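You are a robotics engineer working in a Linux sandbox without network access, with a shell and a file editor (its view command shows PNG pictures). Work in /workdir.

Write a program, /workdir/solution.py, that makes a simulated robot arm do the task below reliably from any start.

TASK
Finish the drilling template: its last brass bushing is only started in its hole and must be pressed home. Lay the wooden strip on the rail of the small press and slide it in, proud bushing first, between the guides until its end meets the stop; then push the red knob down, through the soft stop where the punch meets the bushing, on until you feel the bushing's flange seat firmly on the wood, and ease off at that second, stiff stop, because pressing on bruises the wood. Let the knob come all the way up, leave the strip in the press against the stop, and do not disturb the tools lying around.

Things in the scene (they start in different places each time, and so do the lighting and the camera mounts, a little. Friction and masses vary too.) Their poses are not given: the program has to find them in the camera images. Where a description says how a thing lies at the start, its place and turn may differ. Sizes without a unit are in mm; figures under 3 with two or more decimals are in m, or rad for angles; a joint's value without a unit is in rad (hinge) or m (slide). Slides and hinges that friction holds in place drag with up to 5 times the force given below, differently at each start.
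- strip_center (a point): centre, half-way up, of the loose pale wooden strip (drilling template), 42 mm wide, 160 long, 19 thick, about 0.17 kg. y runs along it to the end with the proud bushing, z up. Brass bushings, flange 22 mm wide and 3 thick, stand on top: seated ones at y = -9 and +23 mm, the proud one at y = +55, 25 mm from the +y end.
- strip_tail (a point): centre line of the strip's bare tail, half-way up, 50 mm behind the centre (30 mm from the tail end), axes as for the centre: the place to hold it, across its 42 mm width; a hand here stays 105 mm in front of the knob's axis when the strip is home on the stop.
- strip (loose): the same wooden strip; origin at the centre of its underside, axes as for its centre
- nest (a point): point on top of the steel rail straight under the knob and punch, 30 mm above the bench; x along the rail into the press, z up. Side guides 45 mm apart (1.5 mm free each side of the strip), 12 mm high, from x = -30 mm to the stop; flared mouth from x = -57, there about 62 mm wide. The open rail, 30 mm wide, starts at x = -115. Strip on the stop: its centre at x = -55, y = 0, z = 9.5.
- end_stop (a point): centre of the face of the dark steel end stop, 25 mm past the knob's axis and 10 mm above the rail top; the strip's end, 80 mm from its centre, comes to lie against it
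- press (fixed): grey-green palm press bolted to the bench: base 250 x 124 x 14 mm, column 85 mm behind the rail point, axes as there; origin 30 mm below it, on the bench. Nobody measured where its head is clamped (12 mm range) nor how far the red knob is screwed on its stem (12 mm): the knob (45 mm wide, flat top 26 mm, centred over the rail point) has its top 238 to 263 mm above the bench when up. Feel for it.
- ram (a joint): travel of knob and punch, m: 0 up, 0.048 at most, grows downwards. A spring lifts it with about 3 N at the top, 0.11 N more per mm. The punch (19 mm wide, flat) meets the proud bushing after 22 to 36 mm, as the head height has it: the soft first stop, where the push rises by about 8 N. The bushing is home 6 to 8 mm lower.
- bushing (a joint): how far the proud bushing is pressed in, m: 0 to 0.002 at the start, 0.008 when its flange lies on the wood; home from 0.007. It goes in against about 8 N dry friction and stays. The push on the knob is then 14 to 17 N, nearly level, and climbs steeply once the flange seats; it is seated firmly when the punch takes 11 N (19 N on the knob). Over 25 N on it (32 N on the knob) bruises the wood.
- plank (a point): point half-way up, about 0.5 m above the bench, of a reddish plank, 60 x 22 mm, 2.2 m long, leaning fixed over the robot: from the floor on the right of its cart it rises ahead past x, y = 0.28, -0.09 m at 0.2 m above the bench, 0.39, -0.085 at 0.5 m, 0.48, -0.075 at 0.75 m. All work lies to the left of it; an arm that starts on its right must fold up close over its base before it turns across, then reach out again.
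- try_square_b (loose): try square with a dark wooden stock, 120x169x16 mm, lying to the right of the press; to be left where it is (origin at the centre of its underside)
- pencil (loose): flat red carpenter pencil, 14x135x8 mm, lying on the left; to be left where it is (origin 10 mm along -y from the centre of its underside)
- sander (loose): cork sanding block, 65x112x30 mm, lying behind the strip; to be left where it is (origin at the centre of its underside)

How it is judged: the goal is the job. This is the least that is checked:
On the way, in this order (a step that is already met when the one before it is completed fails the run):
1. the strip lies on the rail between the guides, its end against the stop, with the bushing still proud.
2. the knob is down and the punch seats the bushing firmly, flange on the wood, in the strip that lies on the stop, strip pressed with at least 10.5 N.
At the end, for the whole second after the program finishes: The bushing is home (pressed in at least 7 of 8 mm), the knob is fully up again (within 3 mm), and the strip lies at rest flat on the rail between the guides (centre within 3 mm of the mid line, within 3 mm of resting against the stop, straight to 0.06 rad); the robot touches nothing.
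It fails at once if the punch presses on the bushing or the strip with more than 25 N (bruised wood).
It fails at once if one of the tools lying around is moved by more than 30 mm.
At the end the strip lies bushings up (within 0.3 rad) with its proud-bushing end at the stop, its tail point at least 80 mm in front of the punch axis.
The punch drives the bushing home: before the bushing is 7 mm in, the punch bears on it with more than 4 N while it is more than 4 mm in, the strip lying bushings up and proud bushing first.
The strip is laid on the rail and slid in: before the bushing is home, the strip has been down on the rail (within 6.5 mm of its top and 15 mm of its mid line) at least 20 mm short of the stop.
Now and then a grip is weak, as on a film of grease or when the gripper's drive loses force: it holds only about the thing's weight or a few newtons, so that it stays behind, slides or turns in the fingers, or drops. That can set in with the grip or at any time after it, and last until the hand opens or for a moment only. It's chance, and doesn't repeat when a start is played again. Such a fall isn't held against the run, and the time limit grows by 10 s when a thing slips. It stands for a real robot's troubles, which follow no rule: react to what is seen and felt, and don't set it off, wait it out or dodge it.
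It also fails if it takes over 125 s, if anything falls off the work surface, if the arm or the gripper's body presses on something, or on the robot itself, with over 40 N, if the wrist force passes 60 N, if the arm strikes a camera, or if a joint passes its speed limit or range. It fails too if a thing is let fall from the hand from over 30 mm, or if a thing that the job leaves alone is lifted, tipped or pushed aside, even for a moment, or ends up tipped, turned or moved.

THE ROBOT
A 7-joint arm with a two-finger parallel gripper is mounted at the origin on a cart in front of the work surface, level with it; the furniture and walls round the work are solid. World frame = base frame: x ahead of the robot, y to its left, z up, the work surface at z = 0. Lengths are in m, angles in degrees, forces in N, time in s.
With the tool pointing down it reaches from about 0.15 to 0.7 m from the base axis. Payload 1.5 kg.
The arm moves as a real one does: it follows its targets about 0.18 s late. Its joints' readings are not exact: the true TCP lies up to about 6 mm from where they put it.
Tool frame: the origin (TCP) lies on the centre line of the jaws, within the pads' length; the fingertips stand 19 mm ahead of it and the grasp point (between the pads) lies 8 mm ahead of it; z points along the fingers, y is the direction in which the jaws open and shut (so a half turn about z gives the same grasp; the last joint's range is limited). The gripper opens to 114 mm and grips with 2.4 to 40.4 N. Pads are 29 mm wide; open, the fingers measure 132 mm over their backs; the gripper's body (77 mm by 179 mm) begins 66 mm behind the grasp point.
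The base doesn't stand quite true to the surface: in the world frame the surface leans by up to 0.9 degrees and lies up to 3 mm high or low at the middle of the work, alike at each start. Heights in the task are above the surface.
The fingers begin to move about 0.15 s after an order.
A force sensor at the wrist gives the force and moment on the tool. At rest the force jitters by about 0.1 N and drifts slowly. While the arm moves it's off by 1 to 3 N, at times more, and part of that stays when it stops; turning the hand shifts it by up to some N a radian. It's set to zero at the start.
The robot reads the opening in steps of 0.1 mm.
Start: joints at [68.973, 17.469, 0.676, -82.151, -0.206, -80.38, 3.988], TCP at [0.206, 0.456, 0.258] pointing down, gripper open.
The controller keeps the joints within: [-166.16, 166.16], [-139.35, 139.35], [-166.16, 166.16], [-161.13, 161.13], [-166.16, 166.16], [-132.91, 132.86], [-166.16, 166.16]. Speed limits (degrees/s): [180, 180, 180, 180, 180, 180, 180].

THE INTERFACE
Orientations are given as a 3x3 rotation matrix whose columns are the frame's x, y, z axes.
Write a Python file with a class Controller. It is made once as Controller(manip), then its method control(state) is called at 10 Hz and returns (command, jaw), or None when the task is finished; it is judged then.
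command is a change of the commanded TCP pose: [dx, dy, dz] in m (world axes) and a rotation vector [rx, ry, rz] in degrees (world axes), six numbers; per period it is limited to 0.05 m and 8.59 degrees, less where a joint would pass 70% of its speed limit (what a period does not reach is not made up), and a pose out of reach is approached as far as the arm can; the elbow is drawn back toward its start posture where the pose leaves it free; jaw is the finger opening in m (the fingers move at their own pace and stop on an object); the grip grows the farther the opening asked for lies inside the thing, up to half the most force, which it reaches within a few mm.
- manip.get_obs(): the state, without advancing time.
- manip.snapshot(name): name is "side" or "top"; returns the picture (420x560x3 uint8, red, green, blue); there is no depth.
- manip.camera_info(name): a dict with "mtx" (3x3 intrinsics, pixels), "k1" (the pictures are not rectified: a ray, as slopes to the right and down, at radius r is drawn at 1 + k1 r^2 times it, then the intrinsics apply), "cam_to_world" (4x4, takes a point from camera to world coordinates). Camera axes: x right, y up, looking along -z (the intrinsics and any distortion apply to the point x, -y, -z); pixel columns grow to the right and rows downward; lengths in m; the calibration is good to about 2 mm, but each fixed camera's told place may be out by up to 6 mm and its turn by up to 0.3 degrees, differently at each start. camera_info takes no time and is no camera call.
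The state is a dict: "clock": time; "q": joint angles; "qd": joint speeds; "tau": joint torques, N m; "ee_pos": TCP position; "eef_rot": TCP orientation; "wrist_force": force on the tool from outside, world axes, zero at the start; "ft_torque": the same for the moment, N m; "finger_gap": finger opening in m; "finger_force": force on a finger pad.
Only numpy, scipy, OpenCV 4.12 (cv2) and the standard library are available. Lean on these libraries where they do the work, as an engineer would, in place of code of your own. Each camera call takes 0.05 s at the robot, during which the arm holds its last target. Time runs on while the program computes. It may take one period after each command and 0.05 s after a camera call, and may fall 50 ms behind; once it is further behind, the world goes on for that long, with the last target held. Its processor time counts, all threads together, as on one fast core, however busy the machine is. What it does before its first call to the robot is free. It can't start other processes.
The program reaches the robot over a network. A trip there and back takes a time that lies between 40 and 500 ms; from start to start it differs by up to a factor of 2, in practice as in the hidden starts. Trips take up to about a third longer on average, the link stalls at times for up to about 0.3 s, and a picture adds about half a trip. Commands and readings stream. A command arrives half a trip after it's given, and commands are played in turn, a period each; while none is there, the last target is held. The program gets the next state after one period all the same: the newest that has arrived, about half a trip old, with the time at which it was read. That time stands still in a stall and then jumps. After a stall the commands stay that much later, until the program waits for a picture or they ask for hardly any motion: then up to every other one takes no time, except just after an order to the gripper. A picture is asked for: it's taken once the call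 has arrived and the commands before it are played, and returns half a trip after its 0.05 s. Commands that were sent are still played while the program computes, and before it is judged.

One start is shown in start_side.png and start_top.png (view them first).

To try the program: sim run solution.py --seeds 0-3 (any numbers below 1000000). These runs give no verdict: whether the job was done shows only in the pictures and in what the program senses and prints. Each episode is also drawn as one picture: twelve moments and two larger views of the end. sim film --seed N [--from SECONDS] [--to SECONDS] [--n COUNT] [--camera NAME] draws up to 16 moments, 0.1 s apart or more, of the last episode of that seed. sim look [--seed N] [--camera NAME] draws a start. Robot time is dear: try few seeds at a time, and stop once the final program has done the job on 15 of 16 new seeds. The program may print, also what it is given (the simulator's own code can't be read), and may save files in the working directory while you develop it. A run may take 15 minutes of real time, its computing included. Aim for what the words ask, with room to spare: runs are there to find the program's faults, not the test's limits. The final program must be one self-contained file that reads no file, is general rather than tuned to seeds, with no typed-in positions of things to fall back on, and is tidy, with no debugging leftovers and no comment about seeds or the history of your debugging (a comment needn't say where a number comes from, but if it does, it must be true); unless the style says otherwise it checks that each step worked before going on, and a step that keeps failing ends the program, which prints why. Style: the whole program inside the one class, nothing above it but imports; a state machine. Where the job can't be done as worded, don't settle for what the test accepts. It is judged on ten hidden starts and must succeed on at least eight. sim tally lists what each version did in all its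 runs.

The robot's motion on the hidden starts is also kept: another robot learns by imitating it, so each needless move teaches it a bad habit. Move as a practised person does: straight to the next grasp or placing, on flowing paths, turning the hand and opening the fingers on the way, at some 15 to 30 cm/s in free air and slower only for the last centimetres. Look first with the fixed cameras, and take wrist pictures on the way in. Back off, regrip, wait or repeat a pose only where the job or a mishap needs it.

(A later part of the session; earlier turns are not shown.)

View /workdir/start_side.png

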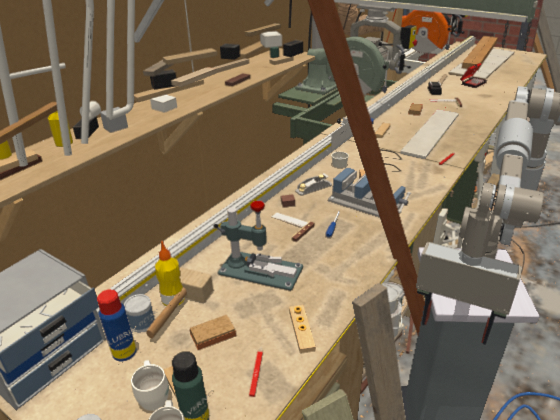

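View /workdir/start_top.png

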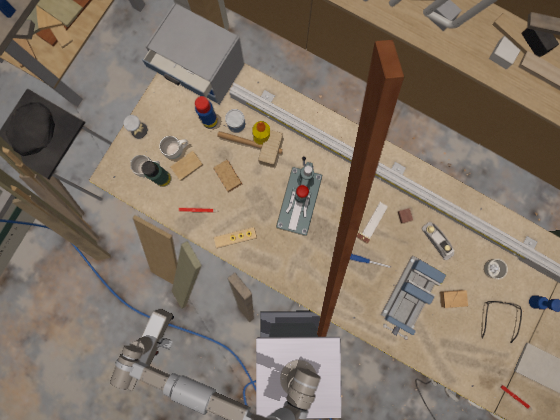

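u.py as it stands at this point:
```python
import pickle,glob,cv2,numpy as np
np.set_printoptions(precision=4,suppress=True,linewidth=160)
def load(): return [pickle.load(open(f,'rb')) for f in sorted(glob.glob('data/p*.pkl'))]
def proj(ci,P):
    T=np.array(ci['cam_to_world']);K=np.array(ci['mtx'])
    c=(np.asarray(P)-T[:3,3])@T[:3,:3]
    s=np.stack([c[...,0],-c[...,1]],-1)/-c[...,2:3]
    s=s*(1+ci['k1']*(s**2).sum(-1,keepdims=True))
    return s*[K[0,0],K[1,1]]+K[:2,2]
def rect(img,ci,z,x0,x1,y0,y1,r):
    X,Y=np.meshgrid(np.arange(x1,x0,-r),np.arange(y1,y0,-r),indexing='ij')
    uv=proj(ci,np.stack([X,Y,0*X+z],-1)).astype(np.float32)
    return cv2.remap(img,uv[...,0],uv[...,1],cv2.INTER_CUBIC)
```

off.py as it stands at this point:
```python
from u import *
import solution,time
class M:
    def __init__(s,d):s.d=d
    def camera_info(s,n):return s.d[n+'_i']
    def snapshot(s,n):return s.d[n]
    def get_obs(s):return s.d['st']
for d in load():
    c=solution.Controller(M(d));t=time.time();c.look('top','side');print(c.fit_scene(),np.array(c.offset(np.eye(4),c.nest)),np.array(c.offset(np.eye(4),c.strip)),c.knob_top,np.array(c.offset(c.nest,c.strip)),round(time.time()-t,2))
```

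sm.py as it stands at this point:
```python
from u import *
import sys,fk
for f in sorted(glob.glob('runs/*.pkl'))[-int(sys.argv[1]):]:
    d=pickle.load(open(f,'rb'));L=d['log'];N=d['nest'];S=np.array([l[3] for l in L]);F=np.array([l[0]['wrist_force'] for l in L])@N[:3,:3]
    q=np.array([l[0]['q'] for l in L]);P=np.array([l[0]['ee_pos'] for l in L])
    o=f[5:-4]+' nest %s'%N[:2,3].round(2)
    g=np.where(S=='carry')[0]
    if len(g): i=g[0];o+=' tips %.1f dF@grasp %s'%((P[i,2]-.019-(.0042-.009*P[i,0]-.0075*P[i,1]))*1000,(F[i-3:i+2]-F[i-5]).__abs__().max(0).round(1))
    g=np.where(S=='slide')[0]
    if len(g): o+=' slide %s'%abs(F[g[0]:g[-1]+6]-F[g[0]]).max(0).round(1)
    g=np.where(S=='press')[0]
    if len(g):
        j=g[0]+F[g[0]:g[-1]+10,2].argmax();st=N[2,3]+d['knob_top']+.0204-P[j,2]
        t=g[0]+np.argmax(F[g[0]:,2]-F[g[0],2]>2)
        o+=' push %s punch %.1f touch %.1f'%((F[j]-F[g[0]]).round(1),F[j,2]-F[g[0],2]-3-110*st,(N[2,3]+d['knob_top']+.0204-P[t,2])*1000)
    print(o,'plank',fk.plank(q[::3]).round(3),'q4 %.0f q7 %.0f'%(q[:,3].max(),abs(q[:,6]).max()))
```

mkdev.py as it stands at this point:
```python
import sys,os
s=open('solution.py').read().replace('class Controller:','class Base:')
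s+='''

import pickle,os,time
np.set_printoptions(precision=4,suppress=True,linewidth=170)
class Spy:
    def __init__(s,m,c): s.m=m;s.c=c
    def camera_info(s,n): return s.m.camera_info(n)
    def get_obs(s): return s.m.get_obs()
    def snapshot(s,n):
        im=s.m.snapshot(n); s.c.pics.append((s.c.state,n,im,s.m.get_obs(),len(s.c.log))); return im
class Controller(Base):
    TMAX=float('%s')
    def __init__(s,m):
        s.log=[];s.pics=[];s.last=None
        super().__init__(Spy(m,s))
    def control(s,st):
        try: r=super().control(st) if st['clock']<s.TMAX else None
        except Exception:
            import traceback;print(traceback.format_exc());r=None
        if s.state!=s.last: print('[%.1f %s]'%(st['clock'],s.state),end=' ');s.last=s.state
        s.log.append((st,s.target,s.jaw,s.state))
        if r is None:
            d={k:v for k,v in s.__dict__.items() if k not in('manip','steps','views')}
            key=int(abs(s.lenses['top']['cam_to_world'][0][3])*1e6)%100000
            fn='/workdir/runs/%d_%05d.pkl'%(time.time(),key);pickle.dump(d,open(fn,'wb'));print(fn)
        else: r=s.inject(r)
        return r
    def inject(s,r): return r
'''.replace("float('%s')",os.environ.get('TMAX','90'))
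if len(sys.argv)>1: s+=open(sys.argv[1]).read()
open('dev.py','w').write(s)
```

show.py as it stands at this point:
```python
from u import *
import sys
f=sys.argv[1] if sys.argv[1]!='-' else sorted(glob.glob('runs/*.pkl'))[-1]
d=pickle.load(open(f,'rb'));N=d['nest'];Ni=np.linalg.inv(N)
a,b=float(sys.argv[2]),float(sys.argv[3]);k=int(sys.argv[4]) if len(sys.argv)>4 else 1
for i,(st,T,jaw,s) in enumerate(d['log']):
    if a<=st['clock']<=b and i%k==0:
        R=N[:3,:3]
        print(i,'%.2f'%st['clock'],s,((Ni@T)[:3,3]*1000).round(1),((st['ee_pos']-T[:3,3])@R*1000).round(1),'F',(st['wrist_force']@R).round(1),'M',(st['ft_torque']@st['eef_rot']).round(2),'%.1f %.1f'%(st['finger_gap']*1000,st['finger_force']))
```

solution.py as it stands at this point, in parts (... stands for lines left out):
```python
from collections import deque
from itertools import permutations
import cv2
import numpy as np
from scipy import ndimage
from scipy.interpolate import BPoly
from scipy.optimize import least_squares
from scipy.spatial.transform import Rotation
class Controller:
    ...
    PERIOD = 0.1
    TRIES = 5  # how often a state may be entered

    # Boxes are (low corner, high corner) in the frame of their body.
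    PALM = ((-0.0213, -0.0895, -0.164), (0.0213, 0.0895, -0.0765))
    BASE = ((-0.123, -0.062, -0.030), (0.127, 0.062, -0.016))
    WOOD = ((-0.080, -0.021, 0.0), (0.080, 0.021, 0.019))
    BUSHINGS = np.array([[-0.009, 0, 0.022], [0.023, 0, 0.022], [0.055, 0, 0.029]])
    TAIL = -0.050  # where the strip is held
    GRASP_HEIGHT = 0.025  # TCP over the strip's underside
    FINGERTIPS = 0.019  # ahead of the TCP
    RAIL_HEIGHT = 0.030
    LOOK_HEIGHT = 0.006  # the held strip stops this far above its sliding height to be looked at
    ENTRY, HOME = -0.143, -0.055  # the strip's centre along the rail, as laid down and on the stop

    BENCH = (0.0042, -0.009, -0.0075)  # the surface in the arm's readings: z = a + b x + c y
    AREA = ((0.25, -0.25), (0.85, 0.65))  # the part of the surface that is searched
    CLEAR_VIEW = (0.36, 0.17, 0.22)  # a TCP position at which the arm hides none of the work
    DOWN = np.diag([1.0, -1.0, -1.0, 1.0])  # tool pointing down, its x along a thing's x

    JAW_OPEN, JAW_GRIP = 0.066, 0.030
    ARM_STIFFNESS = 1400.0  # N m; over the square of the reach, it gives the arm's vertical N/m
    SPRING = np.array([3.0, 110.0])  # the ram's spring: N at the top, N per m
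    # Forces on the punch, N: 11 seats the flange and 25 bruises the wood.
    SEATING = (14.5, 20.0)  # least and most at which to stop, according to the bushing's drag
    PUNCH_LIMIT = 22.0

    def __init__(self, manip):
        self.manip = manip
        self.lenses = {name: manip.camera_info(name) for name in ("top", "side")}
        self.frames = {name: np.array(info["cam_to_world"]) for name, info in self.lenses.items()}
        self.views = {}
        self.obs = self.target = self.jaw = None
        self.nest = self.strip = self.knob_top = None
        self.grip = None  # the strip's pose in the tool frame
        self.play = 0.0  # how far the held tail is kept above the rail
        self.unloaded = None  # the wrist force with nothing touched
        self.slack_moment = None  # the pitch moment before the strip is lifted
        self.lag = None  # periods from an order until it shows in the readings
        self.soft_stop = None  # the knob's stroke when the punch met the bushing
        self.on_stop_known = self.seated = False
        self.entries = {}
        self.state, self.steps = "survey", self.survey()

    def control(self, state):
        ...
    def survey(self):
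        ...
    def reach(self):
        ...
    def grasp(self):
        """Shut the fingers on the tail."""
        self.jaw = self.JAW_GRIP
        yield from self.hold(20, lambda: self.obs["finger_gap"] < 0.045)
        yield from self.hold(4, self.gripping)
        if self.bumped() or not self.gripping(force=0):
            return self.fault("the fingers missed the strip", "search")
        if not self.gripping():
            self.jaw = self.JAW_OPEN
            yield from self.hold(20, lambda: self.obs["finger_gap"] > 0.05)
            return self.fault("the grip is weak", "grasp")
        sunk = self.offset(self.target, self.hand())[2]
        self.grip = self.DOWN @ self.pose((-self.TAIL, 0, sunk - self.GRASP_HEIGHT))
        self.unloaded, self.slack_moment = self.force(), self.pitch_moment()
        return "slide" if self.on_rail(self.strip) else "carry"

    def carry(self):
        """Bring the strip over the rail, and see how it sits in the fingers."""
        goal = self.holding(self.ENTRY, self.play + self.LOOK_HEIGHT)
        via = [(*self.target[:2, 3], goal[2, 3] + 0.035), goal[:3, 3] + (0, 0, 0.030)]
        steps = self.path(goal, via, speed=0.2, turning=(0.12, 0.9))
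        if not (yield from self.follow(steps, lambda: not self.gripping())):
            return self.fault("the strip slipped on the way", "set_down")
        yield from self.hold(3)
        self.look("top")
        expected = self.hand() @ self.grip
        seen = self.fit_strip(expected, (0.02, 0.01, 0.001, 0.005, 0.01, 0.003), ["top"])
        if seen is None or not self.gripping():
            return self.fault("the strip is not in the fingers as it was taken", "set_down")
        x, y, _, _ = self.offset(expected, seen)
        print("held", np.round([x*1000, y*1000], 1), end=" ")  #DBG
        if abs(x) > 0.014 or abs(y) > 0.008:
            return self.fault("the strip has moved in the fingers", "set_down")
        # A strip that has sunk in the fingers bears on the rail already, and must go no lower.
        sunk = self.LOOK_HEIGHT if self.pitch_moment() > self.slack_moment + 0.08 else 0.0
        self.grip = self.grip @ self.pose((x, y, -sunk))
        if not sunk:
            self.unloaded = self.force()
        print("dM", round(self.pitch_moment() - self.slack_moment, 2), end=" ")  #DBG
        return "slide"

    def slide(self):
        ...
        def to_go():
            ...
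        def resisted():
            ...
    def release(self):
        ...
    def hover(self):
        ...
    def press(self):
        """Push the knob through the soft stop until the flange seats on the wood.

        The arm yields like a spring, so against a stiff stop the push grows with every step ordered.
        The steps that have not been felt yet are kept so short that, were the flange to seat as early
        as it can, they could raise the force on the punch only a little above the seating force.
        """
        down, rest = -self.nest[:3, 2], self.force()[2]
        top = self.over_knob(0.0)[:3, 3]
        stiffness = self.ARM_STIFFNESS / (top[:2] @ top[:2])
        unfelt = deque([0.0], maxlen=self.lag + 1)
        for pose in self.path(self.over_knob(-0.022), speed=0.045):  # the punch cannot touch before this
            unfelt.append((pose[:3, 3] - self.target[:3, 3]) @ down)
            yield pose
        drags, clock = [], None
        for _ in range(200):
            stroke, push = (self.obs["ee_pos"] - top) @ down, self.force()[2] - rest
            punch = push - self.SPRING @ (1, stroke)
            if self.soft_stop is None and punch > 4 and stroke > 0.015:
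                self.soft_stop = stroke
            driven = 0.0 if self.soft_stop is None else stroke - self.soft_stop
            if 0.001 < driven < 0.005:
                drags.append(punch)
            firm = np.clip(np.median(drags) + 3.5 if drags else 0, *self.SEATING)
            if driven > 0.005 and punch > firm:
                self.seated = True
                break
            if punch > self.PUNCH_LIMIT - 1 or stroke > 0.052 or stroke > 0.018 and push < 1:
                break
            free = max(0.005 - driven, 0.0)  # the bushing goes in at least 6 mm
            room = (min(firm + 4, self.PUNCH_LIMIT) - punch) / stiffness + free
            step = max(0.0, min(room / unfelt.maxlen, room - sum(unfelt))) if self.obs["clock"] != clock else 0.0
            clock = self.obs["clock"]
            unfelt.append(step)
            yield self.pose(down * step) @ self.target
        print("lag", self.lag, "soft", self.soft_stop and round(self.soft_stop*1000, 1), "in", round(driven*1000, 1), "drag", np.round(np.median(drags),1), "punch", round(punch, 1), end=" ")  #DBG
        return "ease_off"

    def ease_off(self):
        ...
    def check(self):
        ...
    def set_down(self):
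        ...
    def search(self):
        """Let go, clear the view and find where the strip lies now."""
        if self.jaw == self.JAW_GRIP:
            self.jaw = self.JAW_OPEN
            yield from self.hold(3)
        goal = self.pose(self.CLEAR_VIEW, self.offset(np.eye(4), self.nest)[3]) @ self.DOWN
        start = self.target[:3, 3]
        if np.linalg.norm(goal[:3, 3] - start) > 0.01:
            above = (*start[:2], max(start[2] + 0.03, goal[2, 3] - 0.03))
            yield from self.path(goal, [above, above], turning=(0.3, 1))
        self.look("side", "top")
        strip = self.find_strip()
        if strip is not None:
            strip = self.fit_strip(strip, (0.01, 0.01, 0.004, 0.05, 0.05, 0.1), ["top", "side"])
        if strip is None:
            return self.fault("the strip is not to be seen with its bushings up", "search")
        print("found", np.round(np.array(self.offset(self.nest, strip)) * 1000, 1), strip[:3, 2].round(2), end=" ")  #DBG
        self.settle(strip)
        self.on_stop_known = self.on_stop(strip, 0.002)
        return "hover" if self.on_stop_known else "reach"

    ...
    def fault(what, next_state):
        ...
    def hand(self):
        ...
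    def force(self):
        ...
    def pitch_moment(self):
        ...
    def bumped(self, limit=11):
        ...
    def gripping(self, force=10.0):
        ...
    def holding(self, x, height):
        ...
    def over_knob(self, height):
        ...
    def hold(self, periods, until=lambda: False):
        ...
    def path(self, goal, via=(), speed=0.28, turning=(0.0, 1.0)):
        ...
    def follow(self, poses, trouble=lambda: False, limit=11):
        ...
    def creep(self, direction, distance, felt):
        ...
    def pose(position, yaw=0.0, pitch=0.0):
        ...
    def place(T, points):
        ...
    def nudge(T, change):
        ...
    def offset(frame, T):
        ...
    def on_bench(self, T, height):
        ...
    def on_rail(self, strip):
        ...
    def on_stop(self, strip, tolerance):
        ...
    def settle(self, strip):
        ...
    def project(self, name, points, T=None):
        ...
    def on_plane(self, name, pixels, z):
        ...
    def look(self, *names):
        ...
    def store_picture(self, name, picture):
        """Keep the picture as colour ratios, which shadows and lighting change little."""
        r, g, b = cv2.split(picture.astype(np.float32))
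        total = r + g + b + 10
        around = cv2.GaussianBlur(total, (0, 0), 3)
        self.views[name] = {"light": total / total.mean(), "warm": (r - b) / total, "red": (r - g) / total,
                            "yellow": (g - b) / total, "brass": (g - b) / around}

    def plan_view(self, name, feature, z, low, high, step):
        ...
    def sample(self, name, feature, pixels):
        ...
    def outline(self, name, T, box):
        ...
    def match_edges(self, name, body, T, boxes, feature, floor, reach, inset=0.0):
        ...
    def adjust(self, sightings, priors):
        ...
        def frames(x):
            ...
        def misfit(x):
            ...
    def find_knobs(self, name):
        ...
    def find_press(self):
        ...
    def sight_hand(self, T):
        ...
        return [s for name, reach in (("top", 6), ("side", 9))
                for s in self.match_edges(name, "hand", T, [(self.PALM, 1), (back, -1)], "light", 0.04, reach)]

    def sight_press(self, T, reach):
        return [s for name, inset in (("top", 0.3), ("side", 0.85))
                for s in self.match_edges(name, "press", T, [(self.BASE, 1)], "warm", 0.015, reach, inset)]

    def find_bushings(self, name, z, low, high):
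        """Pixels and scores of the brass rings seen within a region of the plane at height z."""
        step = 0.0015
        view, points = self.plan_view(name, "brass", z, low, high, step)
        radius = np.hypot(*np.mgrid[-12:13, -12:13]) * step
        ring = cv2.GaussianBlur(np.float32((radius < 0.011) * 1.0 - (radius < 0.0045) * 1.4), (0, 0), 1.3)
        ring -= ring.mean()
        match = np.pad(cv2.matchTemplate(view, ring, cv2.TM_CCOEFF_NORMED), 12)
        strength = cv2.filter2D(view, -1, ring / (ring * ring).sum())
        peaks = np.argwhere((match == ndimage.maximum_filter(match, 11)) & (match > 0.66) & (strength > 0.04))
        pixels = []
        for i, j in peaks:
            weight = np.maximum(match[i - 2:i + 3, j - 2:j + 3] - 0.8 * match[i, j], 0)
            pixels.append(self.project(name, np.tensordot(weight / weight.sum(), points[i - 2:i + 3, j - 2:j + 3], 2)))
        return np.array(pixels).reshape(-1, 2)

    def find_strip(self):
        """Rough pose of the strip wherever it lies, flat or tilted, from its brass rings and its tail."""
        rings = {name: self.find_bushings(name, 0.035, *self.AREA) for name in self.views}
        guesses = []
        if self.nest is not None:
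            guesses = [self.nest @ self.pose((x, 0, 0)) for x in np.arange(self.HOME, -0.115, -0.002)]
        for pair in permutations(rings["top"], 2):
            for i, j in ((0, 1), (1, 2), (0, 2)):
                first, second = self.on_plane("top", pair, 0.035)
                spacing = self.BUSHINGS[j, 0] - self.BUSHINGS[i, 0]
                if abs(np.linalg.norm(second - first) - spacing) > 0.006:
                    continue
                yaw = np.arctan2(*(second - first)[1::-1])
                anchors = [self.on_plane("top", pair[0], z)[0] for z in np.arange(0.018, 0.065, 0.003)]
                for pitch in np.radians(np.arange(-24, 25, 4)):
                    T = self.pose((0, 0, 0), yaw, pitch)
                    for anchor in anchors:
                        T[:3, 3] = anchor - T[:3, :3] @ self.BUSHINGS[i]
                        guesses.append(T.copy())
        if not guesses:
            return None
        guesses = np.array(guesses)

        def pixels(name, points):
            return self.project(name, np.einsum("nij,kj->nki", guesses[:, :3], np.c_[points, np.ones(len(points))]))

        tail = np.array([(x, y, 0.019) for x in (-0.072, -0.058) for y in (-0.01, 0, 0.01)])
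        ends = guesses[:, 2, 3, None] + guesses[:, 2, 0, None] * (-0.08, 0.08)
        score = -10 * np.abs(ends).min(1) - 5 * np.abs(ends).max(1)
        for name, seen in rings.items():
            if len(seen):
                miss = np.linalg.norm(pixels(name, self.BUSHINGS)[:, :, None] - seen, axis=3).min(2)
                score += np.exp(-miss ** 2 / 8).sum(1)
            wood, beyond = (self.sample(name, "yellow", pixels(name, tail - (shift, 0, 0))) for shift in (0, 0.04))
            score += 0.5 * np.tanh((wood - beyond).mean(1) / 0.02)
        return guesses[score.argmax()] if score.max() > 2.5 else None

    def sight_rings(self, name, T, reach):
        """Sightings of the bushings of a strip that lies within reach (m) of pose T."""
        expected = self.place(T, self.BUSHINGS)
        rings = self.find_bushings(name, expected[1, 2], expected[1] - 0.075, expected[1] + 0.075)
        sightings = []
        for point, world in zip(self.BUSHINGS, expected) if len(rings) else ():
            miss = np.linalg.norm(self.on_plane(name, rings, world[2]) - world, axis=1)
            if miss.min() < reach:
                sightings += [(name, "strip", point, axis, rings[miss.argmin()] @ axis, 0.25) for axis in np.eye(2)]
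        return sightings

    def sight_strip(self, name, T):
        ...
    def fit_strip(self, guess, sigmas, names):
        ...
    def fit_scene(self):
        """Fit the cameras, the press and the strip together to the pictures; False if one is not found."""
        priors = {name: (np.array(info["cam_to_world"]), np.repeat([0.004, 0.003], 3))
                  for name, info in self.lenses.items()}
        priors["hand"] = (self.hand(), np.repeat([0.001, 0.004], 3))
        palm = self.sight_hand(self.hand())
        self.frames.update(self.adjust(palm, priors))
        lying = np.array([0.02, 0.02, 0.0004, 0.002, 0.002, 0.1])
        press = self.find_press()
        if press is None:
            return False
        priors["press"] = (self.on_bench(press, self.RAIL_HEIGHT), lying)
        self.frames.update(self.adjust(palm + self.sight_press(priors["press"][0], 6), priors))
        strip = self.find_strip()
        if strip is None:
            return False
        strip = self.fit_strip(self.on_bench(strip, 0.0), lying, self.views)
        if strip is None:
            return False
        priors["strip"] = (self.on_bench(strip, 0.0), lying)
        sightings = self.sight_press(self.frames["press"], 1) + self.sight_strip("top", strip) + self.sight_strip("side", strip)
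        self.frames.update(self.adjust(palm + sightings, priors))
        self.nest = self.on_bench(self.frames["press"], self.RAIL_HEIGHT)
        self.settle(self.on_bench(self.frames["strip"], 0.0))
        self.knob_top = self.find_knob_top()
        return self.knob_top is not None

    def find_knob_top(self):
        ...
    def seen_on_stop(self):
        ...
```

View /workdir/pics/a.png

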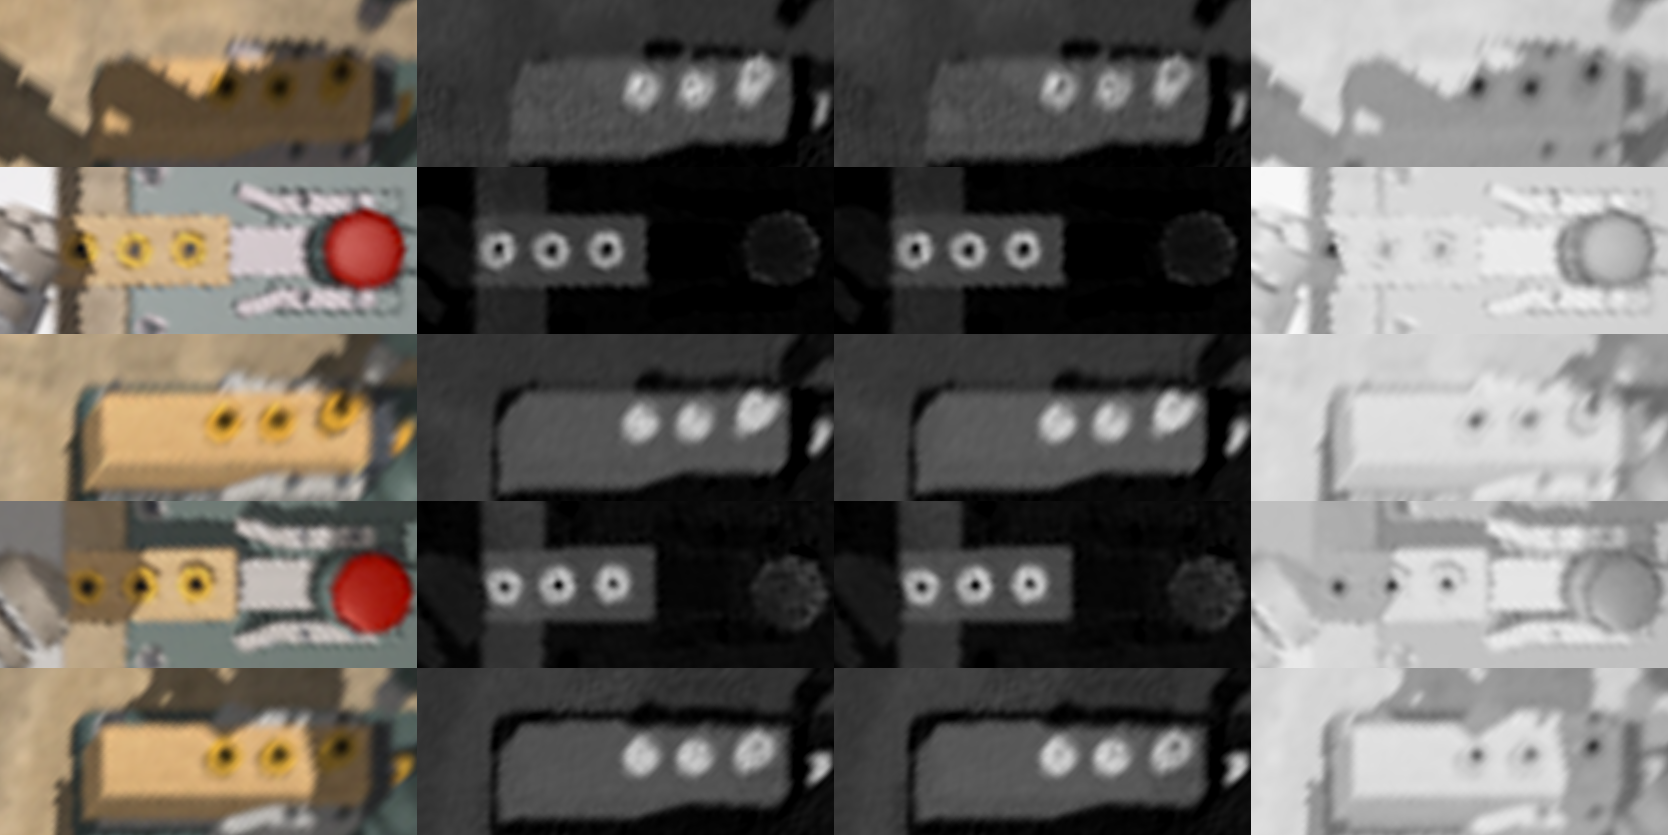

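```bash
cd /workdir; python3 - <<'E'
s=open('solution.py').read()
def rep(a,b):
    global s
    assert a in s,a
    s=s.replace(a,b)
rep('''        around = cv2.GaussianBlur(total, (0, 0), 3)
        self.views[name] = {"light": total / total.mean(), "warm": (r - b) / total, "red": (r - g) / total,
                            "yellow": (g - b) / total, "brass": (g - b) / around}''','''        self.views[name] = {"light": total / total.mean(), "warm": (r - b) / total, "red": (r - g) / total,
                            "yellow": (g - b) / total}''')
a=s.index("    def find_bushings");b=s.index("    def sight_rings")
s=s[:a]+'''    def find_bushings(self, name, z, low, high):
        """Pixels of the brass rings seen within a region of the plane at height z."""
        step = 0.0015
        view, points = self.plan_view(name, "yellow", z, low, high, step)
        radius = np.hypot(*np.mgrid[-11:12, -11:12]) * step
        bore = 1.0 if name == "top" else 0.3  # from the side the bore shows its brass wall
        ring = cv2.GaussianBlur(np.float32((radius < 0.011) - bore * (radius < 0.0045)), (0, 0), 1.3)
        ring -= ring.mean()
        match = np.pad(cv2.matchTemplate(view, ring, cv2.TM_CCOEFF_NORMED), 11)
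        contrast = cv2.filter2D(view, -1, ring / (ring * ring).sum())
        peaks = np.argwhere((match == ndimage.maximum_filter(match, 11)) & (match > 0.66) & (contrast > 0.04))
        self.bs = (match[tuple(peaks.T)], contrast[tuple(peaks.T)])  #DBG
        pixels = []
        for i, j in peaks:
            near = np.s_[i - 3:i + 4, j - 3:j + 4]
            weight = np.maximum(match[near] - 0.8 * match[i, j], 0)
            pixels.append(self.project(name, np.tensordot(weight / weight.sum(), points[near], 2)))
        return np.array(pixels).reshape(-1, 2)

    def strip_guesses(self, rings):
        """Poses, flat or tilted, in which two of the strip's bushings show at pixels of the top picture."""
        for pair in permutations(rings, 2):
            first, second = self.on_plane("top", pair, 0.035)
            yaw = np.arctan2(*(second - first)[1::-1])
            for i, j in ((0, 1), (1, 2), (0, 2)):
                if abs(np.linalg.norm(second - first) - self.bushings[j, 0] + self.bushings[i, 0]) > 0.006:
                    continue
                anchors = [self.on_plane("top", pair[0], z)[0] for z in np.arange(0.016, 0.065, 0.003)]
                for pitch in np.radians(np.arange(-24, 25, 4)):
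                    T = self.pose((0, 0, 0), yaw, pitch)
                    for anchor in anchors:
                        T[:3, 3] = anchor - T[:3, :3] @ self.bushings[i]
                        yield T.copy()

    def find_strip(self):
        """Rough pose of the strip wherever it lies, from its brass rings and its bare tail, or None."""
        rings = {name: self.find_bushings(name, 0.035, *self.AREA) for name in self.views}
        on_rail = [self.nest @ self.pose((x, 0, 0)) for x in np.arange(self.HOME, -0.115, -0.002)]
        guesses = np.array(on_rail + list(self.strip_guesses(rings["top"])))

        def placed(points):
            return np.einsum("nij,kj->nki", guesses[:, :3], np.c_[points, np.ones(len(points))])

        # Low poses are likelier, and the tail cannot lie under the press's head or behind it.
        heights = np.abs(placed([(-0.08, 0, 0), (0.08, 0, 0)])[..., 2])
        score = -10 * heights.min(1) - 5 * heights.max(1)
        x, y, _ = self.place(np.linalg.inv(self.nest), placed([(self.TAIL, 0, 0)])[:, 0]).T
        score[(x > -0.09) & (np.abs(y) < 0.12)] = -np.inf
        tail = np.array([(x, y, 0.019) for x in np.linspace(-0.072, -0.03, 4) for y in (-0.01, 0.01)])
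        for name, seen in rings.items():
            if len(seen):
                miss = np.linalg.norm(self.project(name, placed(self.bushings))[:, :, None] - seen, axis=3).min(2)
                score += np.exp(-miss ** 2 / 8).sum(1)
            wood, beyond = (self.sample(name, "yellow", self.project(name, placed(points)))
                            for points in (tail, tail[:4] - (0.04, 0, 0)))
            score += 0.5 * np.tanh((np.percentile(wood, 25, axis=1) - np.median(beyond, 1)) / 0.02)
        b = score.argmax(); self.fs = (score.max().round(2), score[(np.linalg.norm(guesses[:, :2, 3] - guesses[b, :2, 3], axis=1) > .015)].max(initial=-9).round(2))  #DBG
        return guesses[score.argmax()] if score.max() > 2.5 else None

'''+s[b:]
rep("BUSHINGS = np.array([[-0.009, 0, 0.022], [0.023, 0, 0.022], [0.055, 0, 0.029]])","BUSHINGS = ((-0.009, 0, 0.0205), (0.023, 0, 0.0205), (0.055, 0, 0.026))  # middles of the brass that shows")
s=s.replace("self.BUSHINGS","self.bushings")
rep("        self.views = {}\n","        self.views = {}\n        self.bushings = np.array(self.BUSHINGS)\n")
rep("                self.seated = True\n","                self.seated = True\n                self.bushings[2, 2] = self.bushings[0, 2]\n")
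rep('''        strip = self.find_strip()
        if strip is None:
            return False
        strip = self.fit_strip(self.on_bench(strip, 0.0), lying, self.views)
''','''        self.nest = self.on_bench(self.frames["press"], self.RAIL_HEIGHT)
        strip = self.find_strip()
        if strip is not None:
            strip = self.fit_strip(self.on_bench(strip, 0.0), lying, self.views)
''')
open('solution.py','w').write(s)
s=open('mkdev.py').read()
a=s.index("        if r is None:\n");b=s.index("        else: r=s.inject")
s=s[:a]+'''        if r is None: s.dump();print(s.fn)
'''+s[b:]
s=s.replace("    def inject(s,r): return r","""    def inject(s,r): return r
    def dump(s):
        pickle.dump({k:v for k,v in s.__dict__.items() if k not in('manip','steps','views')},open(s.fn,'wb'))""")
s=s.replace("s.log=[];","s.fn='/workdir/runs/%d_%d.pkl'%(time.time()*10,os.getpid());s.log=[];")
s=s.replace("s.last=s.state\n","s.last=s.state;s.dump()\n")
open('mkdev.py','w').write(s)
E
cat > off.py <<'E'
from u import *
import solution,time,sys
class M:
    def __init__(s,d):s.d=d
    def camera_info(s,n):return s.d[n+'_i']
    def snapshot(s,n):return s.d[n]
    def get_obs(s):return s.d['st']
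E=[]
for d in load():
    c=solution.Controller(M(d));t=time.time();c.look('top','side');print(c.fit_scene(),np.array(c.offset(np.eye(4),c.strip)),c.fs,round(time.time()-t,2),end=' ')
    for n in c.views:c.find_bushings(n,.02,*c.AREA);print(c.bs[0].round(2),c.bs[1].round(2),end='')
    print()
    E.append([c.project(n,c.place(c.frames['strip'],p))@a-v for n in c.views for _,_,p,a,v,_ in c.sight_rings(n,c.strip,.005)])
E=[e for e in E if len(e)==12];print(len(E),np.mean(E,0).round(2),np.std(E,0).round(2))
E
cat > off2.py <<'E'
from u import *
import solution,time,sys
class M:
    def camera_info(s,n):return s.d['lenses'][n]
for f in sorted(glob.glob('runs/*.pkl'))[-int(sys.argv[1]):]:
    d=pickle.load(open(f,'rb'));m=M();m.d=d;c=solution.Controller(m);P=d['pics']
    c.obs=P[1][3]
    for p in P[:2]:c.store_picture(p[1],p[2])
    print(f,c.fit_scene(),c.fs)
    for k,(s,n,im,st,i) in enumerate(P[2:12]):
        c.store_picture(n,im);c.obs=st
        if s in('hover','check'):print(s,c.seen_on_stop(),c.bs[0].round(2),c.find_knob_top()-c.knob_top)
        if s=='carry':
            ex=c.hand()@c.DOWN@c.pose((.05,0,-.022));T=c.fit_strip(ex,(0.02, 0.01, 0.001, 0.005, 0.01, 0.003),['top']);print(s,T is not None and np.array(c.offset(ex,T))*1000,c.bs[0].round(2))
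        if s=='search' and n=='top':
            T=c.find_strip();print(s,c.fs,T is not None and np.array(c.offset(c.nest,T))*1000)
E
python3 off.py; python3 off2.py 4
```

```text
True [ 0.5799  0.3265 -0.0035 -1.6656] (np.float64(6.83), np.float64(6.45)) 0.22 [0.97 0.96 0.97] [0.13 0.13 0.13][0.95 0.98 0.97 0.7  0.71] [0.14 0.14 0.14 0.11 0.24]
True [ 0.6323  0.2076 -0.003  -1.0417] (np.float64(6.83), np.float64(4.21)) 0.2 [0.94 0.95 0.94] [0.13 0.12 0.12][0.95 0.95 0.93 0.66] [0.11 0.11 0.12 0.32]
True [ 0.6094  0.2767 -0.0034 -1.4975] (np.float64(6.81), np.float64(5.83)) 0.21 [0.96 0.96 0.95] [0.14 0.14 0.14][0.98 0.98 0.95 0.67 0.7 ] [0.14 0.14 0.14 0.04 0.11]
True [ 0.6155  0.296  -0.0036 -0.9103] (np.float64(6.81), np.float64(5.92)) 0.21 [0.95 0.91 0.93] [0.12 0.12 0.12][0.95 0.96 0.96 0.67] [0.13 0.13 0.14 0.26]
True [ 0.654   0.2497 -0.0036 -1.1892] (np.float64(6.82), np.float64(5.67)) 0.2 [0.96 0.96 0.95] [0.15 0.15 0.15][0.95 0.96 0.92 0.69] [0.12 0.12 0.12 0.06]
True [ 0.6081  0.3001 -0.0035 -1.4484] (np.float64(6.84), np.float64(6.24)) 0.21 [0.93 0.95 0.95] [0.15 0.14 0.15][0.97 0.97 0.95 0.66 0.68 0.68] [0.17 0.16 0.17 0.09 0.32 0.34]
True [ 0.5584  0.2273 -0.0025 -0.598 ] (np.float64(6.77), np.float64(5.71)) 0.2 [0.95 0.95 0.96] [0.11 0.11 0.12][0.96 0.95 0.92 0.67] [0.14 0.14 0.15 0.3 ]
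True [ 0.6026  0.3415 -0.0038 -1.4454] (np.float64(6.82), np.float64(6.11)) 0.22 [0.95 0.96 0.97] [0.14 0.14 0.14][0.92 0.9  0.91 0.69] [0.1  0.1  0.11 0.27]
True [ 0.6211  0.3257 -0.0038 -1.2115] (np.float64(6.82), np.float64(4.32)) 0.21 [0.95 0.95 0.96] [0.14 0.15 0.15][0.98 0.97 0.94 0.7  0.67 0.66] [0.16 0.16 0.16 0.1  0.24 0.04]
True [ 0.6061  0.2307 -0.003  -1.478 ] (np.float64(6.78), np.float64(6.32)) 0.22 [0.97 0.96 0.97] [0.14 0.14 0.14][0.95 0.95 0.93 0.66] [0.11 0.1  0.11 0.23]
True [ 0.6041  0.3028 -0.0035 -1.2325] (np.float64(6.76), np.float64(5.75)) 0.2 [0.97 0.98 0.97] [0.12 0.13 0.13][0.87 0.88 0.85 0.7 ] [0.07 0.07 0.07 0.05]
True [ 0.5684  0.2526 -0.0028 -0.889 ] (np.float64(6.78), np.float64(5.67)) 0.21 [0.93 0.91 0.94] [0.15 0.14 0.15][0.9  0.92 0.89 0.72 0.66] [0.1  0.1  0.11 0.1  0.34]
12 [ 0.04  0.01 -0.02  0.02 -0.05  0.02  0.03 -0.14  0.06 -0.03  0.02  0.06] [0.05 0.05 0.03 0.04 0.04 0.06 0.08 0.09 0.08 0.05 0.07 0.14]
runs/1799215513_40768.pkl True (np.float64(6.82), np.float64(6.35))
carry [ 2.7069  0.3106  0.0644 -0.8594] [0.91 0.95 0.96]
home [-55.5   1.4  -0.3  11.9] hover True [0.94 0.93 0.88] -0.0010000000000000009
runs/1799215707_40768.pkl True (np.float64(6.82), np.float64(6.35))
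carry [ 1.8903  1.0331  0.0552 -0.0686] [0.91 0.95 0.95]
search (np.float64(5.48), np.float64(3.94)) [-72.3874  -0.1127  -1.8528  -0.2426]
home [-55.4   1.6  -0.3  10.2] hover True [0.94 0.94 0.88] -0.0010000000000000009
home [-55.3   1.5  -0.3   8.4] check True [0.95 0.93 0.91] -0.0010000000000000009
runs/1799215816_26876.pkl True (np.float64(6.83), np.float64(5.83))
carry [ 3.4581  0.145   0.0323 -2.1981] [0.89 0.94 0.94]
home [-55.6   1.5  -0.4  -2.9] hover True [0.94 0.93 0.89] -0.0010000000000000009
home [-55.7   1.7  -0.4   1.6] check True [0.94 0.93 0.93] -0.0005000000000000004
runs/1799215839_42114.pkl True (np.float64(6.83), np.float64(5.91))
carry [-0.6334 -1.0595  0.0409  0.9007] [0.91 0.96 0.95]
home [-55.    1.1  -0.4   2. ] hover True [0.95 0.93 0.85] -0.0010000000000000009
search (np.float64(5.45), np.float64(3.25)) [-55.0466   0.5028  -0.8468  -0.7546]
home [-55.    1.1  -0.3   1.5] hover True [0.95 0.95 0.85] -0.0010000000000000009
search (np.float64(5.44), np.float64(3.28)) [-55.0589   0.4802  -0.8471  -1.5624]
home [-55.2   1.2  -0.4   2.2] hover True [0.93 0.94 0.88] -0.0010000000000000009
search (np.float64(5.45), np.float64(3.3)) [-55.0364   0.485   -0.847   -0.9206]
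```

```bash
cd /workdir; python3 - <<'E'
s=open('solution.py').read()
def rep(a,b):
    global s
    assert a in s,a
    s=s.replace(a,b)
a=s.index("        tail = np.array([(x, y, 0.019)");b=s.index("        b = score.argmax()")
s=s[:a]+'''        between, tail, beyond = ([(x, y, 0.019) for x in xs for y in (-0.011, 0.011)]
                                 for xs in ((0.007, 0.039), (-0.072, -0.058, -0.044), (-0.098, -0.108)))
        for name, seen in rings.items():
            if len(seen):
                miss = np.linalg.norm(self.project(name, placed(self.bushings))[:, :, None] - seen, axis=3).min(2)
                score += np.exp(-miss ** 2 / 8).sum(1)
            colours = [self.sample(name, "yellow", self.project(name, placed(points))) for points in (between, tail, beyond)]
            wood = np.median(colours[0], 1, keepdims=True)
            for colour, weight in zip(colours[1:], (1.0, -0.5)):
                score += weight * np.exp(-((colour - wood) / 0.018) ** 2).mean(1)
'''+s[b:]
rep("match > 0.66","match > 0.72")
rep("score.max() > 2.5","score.max() > 3")
open('solution.py','w').write(s)
E
python3 off.py | cut -c1-100; python3 off2.py 4 | grep search; TMAX=80 python3 mkdev.py; sim run dev.py --seeds 3-6; python3 sm.py 4
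```

```text
True [ 0.5799  0.3265 -0.0035 -1.6656] (np.float64(7.85), np.float64(5.87)) 0.22 [0.97 0.96 0.97] [0
True [ 0.6323  0.2076 -0.003  -1.0417] (np.float64(7.84), np.float64(4.81)) 0.21 [0.94 0.95 0.94] [0
True [ 0.6094  0.2767 -0.0034 -1.4975] (np.float64(7.8), np.float64(5.84)) 0.22 [0.96 0.96 0.95] [0.
True [ 0.6155  0.296  -0.0036 -0.9105] (np.float64(7.8), np.float64(5.9)) 0.21 [0.95 0.91 0.93] [0.1
True [ 0.654   0.2497 -0.0036 -1.1892] (np.float64(7.85), np.float64(5.8)) 0.2 [0.96 0.96 0.95] [0.1
True [ 0.6081  0.3001 -0.0035 -1.4486] (np.float64(7.81), np.float64(5.78)) 0.2 [0.93 0.95 0.95] [0.
True [ 0.5584  0.2273 -0.0025 -0.598 ] (np.float64(7.77), np.float64(5.77)) 0.19 [0.95 0.95 0.96] [0
True [ 0.6026  0.3415 -0.0038 -1.4454] (np.float64(7.83), np.float64(5.78)) 0.22 [0.95 0.96 0.97] [0
True [ 0.6211  0.3257 -0.0038 -1.2116] (np.float64(7.77), np.float64(4.98)) 0.2 [0.95 0.95 0.96] [0.
True [ 0.6061  0.2307 -0.003  -1.478 ] (np.float64(7.79), np.float64(5.74)) 0.21 [0.97 0.96 0.97] [0
True [ 0.6041  0.3028 -0.0035 -1.2325] (np.float64(7.77), np.float64(5.84)) 0.2 [0.97 0.98 0.97] [0.
True [ 0.5684  0.2526 -0.0028 -0.889 ] (np.float64(7.79), np.float64(5.68)) 0.21 [0.93 0.91 0.94] [0
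12 [ 0.04  0.01 -0.02  0.02 -0.05  0.02  0.03 -0.14  0.06 -0.03  0.02  0.06] [0.05 0.05 0.03 0.04 0.
search (np.float64(6.5), np.float64(4.42)) [-72.3874  -0.1127  -1.8528  -0.2426]
search (np.float64(6.45), np.float64(4.11)) [-55.0466   0.5028  -0.8468  -0.7546]
search (np.float64(6.44), np.float64(4.11)) [-55.0589   0.4802  -0.8471  -1.5624]
search (np.float64(6.46), np.float64(4.12)) [-55.0364   0.485   -0.847   -0.9206]
seed 3: ran (25.01 s, 0.28 s of it while the program computed)
  peaks (forces smoothed over 0.04 s; joint_speed as a share of its limit): {'wrist_N': 26.11, 'joint_speed': 0.31}
  printed:
    [0.0 survey] [0.5 reach] [4.8 grasp] [5.6 carry] held [-0.7 -1.2] dM -0.06 [8.4 slide] stop 1.0 3.7 [12.0 release] [12.3 hover] home [-55.    1.1  -0.3   2.4] [14.9 press] lag 6 soft 31.7 in 7.4 drag 12.2 punch 16.0 [21.6 ease_off] home [-55.1   1.   -0.3   1. ] knob -1.0 Done: the bushing is home.
    [23.0 None] /workdir/runs/17992159510_2042.pkl
seed 4: ran (23.54 s, 0.27 s of it while the program computed)
  peaks (forces smoothed over 0.04 s; joint_speed as a share of its limit): {'wrist_N': 26.0, 'joint_speed': 0.31}
  printed:
    [0.0 survey] [0.5 reach] [4.9 grasp] [5.7 carry] held [-0.3 -0.8] dM 0.05 [8.1 slide] stop 1.2 3.9 [11.4 release] [11.7 hover] home [-55.7   1.3  -0.3   1.7] [14.3 press] lag 5 soft 34.7 in 7.4 drag 11.6 punch 15.4 [20.2 ease_off] home [-55.7   1.3  -0.4   1.7] knob -1.0 Done: the bushing is home.
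    [21.8 None] /workdir/runs/17992159510_2044.pkl
seed 5: ran (25.95 s, 0.26 s of it while the program computed)
  peaks (forces smoothed over 0.04 s; joint_speed as a share of its limit): {'wrist_N': 26.16, 'joint_speed': 0.35}
  printed:
    [0.0 survey] [0.4 reach] [5.3 grasp] [6.3 carry] held [1.1 0. ] dM -0.06 [8.8 slide] stop 0.8 4.0 [12.6 release] [12.9 hover] home [-55.    1.5  -0.4   6.2] [15.4 press] lag 7 soft 28.9 in 7.4 drag 12.3 punch 16.1 [22.4 ease_off] home [-55.1   1.5  -0.4   2.9] knob -0.5 Done: the bushing is home.
    [23.8 None] /workdir/runs/17992159510_2047.pkl
seed 6: ran (24.49 s, 0.24 s of it while the program computed)
  peaks (forces smoothed over 0.04 s; joint_speed as a share of its limit): {'wrist_N': 26.89, 'joint_speed': 0.25}
  printed:
    [0.0 survey] [0.5 reach] [4.7 grasp] [5.4 carry] held [ 0.8 -0. ] dM -0.08 [7.6 slide] stop 0.7 5.1 [11.3 release] [11.6 hover] home [-55.1   1.8  -0.5   2.9] [14.2 press] lag 6 soft 32.2 in 8.2 drag 12.0 punch 16.0 [21.1 ease_off] home [-55.2   1.6  -0.5   2.6] knob -0.5 Done: the bushing is home.
    [22.6 None] /workdir/runs/17992159510_2045.pkl
seed 3 drawn, picture: /workdir/pics/film_27_3.png
seed 4 drawn, picture: /workdir/pics/film_27_4.png
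seed 5 drawn, picture: /workdir/pics/film_27_5.png
seed 6 drawn, picture: /workdir/pics/film_27_6.png
4 run
17992159510_2042 nest [0.56 0.01] tips 2.8 dF@grasp [0.7 0.2 0.7] slide [6.5 1.4 3.4] push [-10.7  -2.1  24. ] punch 16.7 touch 5.0 plank [0.285 0.146 0.143] q4 -59 q7 83
17992159510_2044 nest [0.64 0.03] tips 2.4 dF@grasp [0.8 0.9 7. ] slide [6.4 1.6 3.8] push [-9.5 -4.2 24. ] punch 16.4 touch 2.6 plank [0.24  0.154 0.209] q4 -52 q7 95
17992159510_2045 nest [ 0.63 -0.01] tips 3.6 dF@grasp [0.6 0.6 5.2] slide [6.4 1.1 3.6] push [-10.3  -3.6  24.6] punch 17.1 touch 4.1 plank [0.239 0.129 0.165] q4 -64 q7 60
17992159510_2047 nest [0.6  0.07] tips 2.3 dF@grasp [0.5 0.6 1.5] slide [7.  2.  2.9] push [-9.7 -4.3 24.7] punch 17.7 touch 1.3 plank [0.279 0.186 0.221] q4 -53 q7 115
```

```bash
cd /workdir; python3 - <<'E'
s=open('solution.py').read()
def rep(a,b):
    global s
    assert a in s,a
    s=s.replace(a,b)
rep("down, rest = -self.nest[:3, 2], self.force()[2]","down, rest = -self.nest[:3, 2], self.force()")
rep("            stroke, push = (self.obs[\"ee_pos\"] - top) @ down, self.force()[2] - rest\n","            load = self.force() - rest\n            stroke, push = (self.obs[\"ee_pos\"] - top) @ down, -load @ down\n")
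rep("""            yield self.pose(down * step) @ self.target
        print("lag\"""","""            aside = (load + push * down) * self.SIDE_YIELD / unfelt.maxlen
            yield self.pose(down * step + aside) @ self.target
        print("lag\"""")
rep("    SPRING = ","    SIDE_YIELD = 0.0002  # m per N by which the hand gives way to a side load on the knob\n    SPRING = ")
rep("np.median(drags) + 3.5","np.median(drags) + 5")
rep("firm + 4,","firm + 4,")
rep("SEATING = (14.5, 20.0)","SEATING = (15.5, 20.0)")
rep('''        yield from self.hold(20, lambda: self.obs["finger_gap"] < 0.045)
''','''        for _ in range(20):
            if self.obs["finger_gap"] < 0.045:
                break
            self.unloaded, self.slack_moment = self.force(), self.pitch_moment()
            yield self.target
''')
rep("        self.unloaded, self.slack_moment = self.force(), self.pitch_moment()\n        return \"slide\"","        return \"slide\"")
rep("GRASP_HEIGHT = 0.025 ","GRASP_HEIGHT = 0.0255 ")
rep('''        self.jaw = self.JAW_GRIP
        for _''','''        rest, self.jaw = self.unloaded, self.JAW_GRIP
        for _''')
rep("if self.bumped() or not self.gripping(force=0):","if np.linalg.norm(self.unloaded - rest) > 11 or not self.gripping(force=0):")
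open('solution.py','w').write(s)
E
cat > inj.txt <<'E'
    MODE='@'
    t0=None;over=False
    def active(s):
        if s.over: return False
        if s.t0 is None:
            n=sum(l[3]=='carry' for l in s.log);m=sum(l[3]=='slide' for l in s.log)
            go={'weak0':n>=1,'blip0':n>=2,'weakmid':n>=10,'blipmid':n>=9,'dropmid':n>=10,'droplate':n>=16,'dropend':m>=1,'weakslide':m>=2}[s.MODE]
            if go:s.t0=len(s.log)
            return go
        if s.jaw>0.05 or (s.MODE[:4]!='weak' and len(s.log)-s.t0>=4): s.over=True;s.t1=len(s.log);return False
        return True
    def inject(s,r): return (r[0],0.0445 if s.MODE[:4]=='drop' else 0.0418) if s.active() else r
    _c=control
    def control(s,st):
        if s.t0 is not None and (not s.over or len(s.log)-s.t1<10) and s.jaw<0.05: st=dict(st,finger_force=20.0)
        return s._c(st)
E
inj(){ sed "s/@/$1/" inj.txt > i_$1.txt; TMAX=90 python3 mkdev.py i_$1.txt; mv dev.py dev_$1.py; rm i_$1.txt; sim run dev_$1.py --seeds $2 > out_$1.txt; }; declare -f inj > inj.sh
inj weak0 1; cat out_weak0.txt; inj dropmid 7; cat out_dropmid.txt; python3 sm.py 2
```

```text
seed 1: ran (36.79 s, 0.36 s of it while the program computed)
  peaks (forces smoothed over 0.04 s; joint_speed as a share of its limit): {'wrist_N': 25.2, 'joint_speed': 0.36}
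  printed:
    [0.0 survey] [0.5 reach] [5.0 grasp] [5.9 carry] Trouble: the strip is not in the fingers as it was taken.
    [8.2 set_down] [9.5 search] found [-142.7    1.4   -8.9   -3.8] [-0.26  0.06  0.96] [11.9 reach] [15.2 grasp] [16.0 carry] held [ 1.5 -0.3] dM 0.14 [17.4 slide] stop 1.1 5.2 [21.0 release] [21.4 hover] home [-55.7   2.8  -0.8  -4.6] [23.8 press] lag 7 soft 34.0 in 7.5 drag 12.2 punch 17.4 [33.2 ease_off] home [-55.4   2.6  -0.8  -7.9] knob 0.0 Done: the bushing is home.
    [34.8 None] /workdir/runs/17992160527_2135.pkl
seed 1 drawn, picture: /workdir/pics/film_28_1.png
1 run
seed 7: ran (18.62 s, 0.54 s of it while the program computed)
  peaks (forces smoothed over 0.04 s; joint_speed as a share of its limit): {'wrist_N': 2.21, 'joint_speed': 0.34}
  printed:
    [0.0 survey] [0.4 reach] [5.1 grasp] [6.0 carry] Trouble: the strip is not in the fingers as it was taken.
    [8.2 search] Trouble: the strip is not to be seen with its bushings up.
    Trouble: the strip is not to be seen with its bushings up.
    Trouble: the strip is not to be seen with its bushings up.
    Trouble: the strip is not to be seen with its bushings up.
    Trouble: the strip is not to be seen with its bushings up.
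    Stopping: the step 'search' keeps failing.
    /workdir/runs/17992161116_2160.pkl
seed 7 drawn, picture: /workdir/pics/film_29_7.png
1 run
17992160527_2135 nest [0.66 0.05] tips 3.1 dF@grasp [0.5 0.7 1.5] slide [6.8 1.3 2.5] push [-5.2 -0.1 24.9] punch 17.3 touch 4.4 plank [0.233 0.149 0.205] q4 -57 q7 83
17992161116_2160 nest [0.65 0.14] tips 2.9 dF@grasp [0.7 0.9 1.2] plank [0.309 0.258 0.269] q4 -49 q7 103
```

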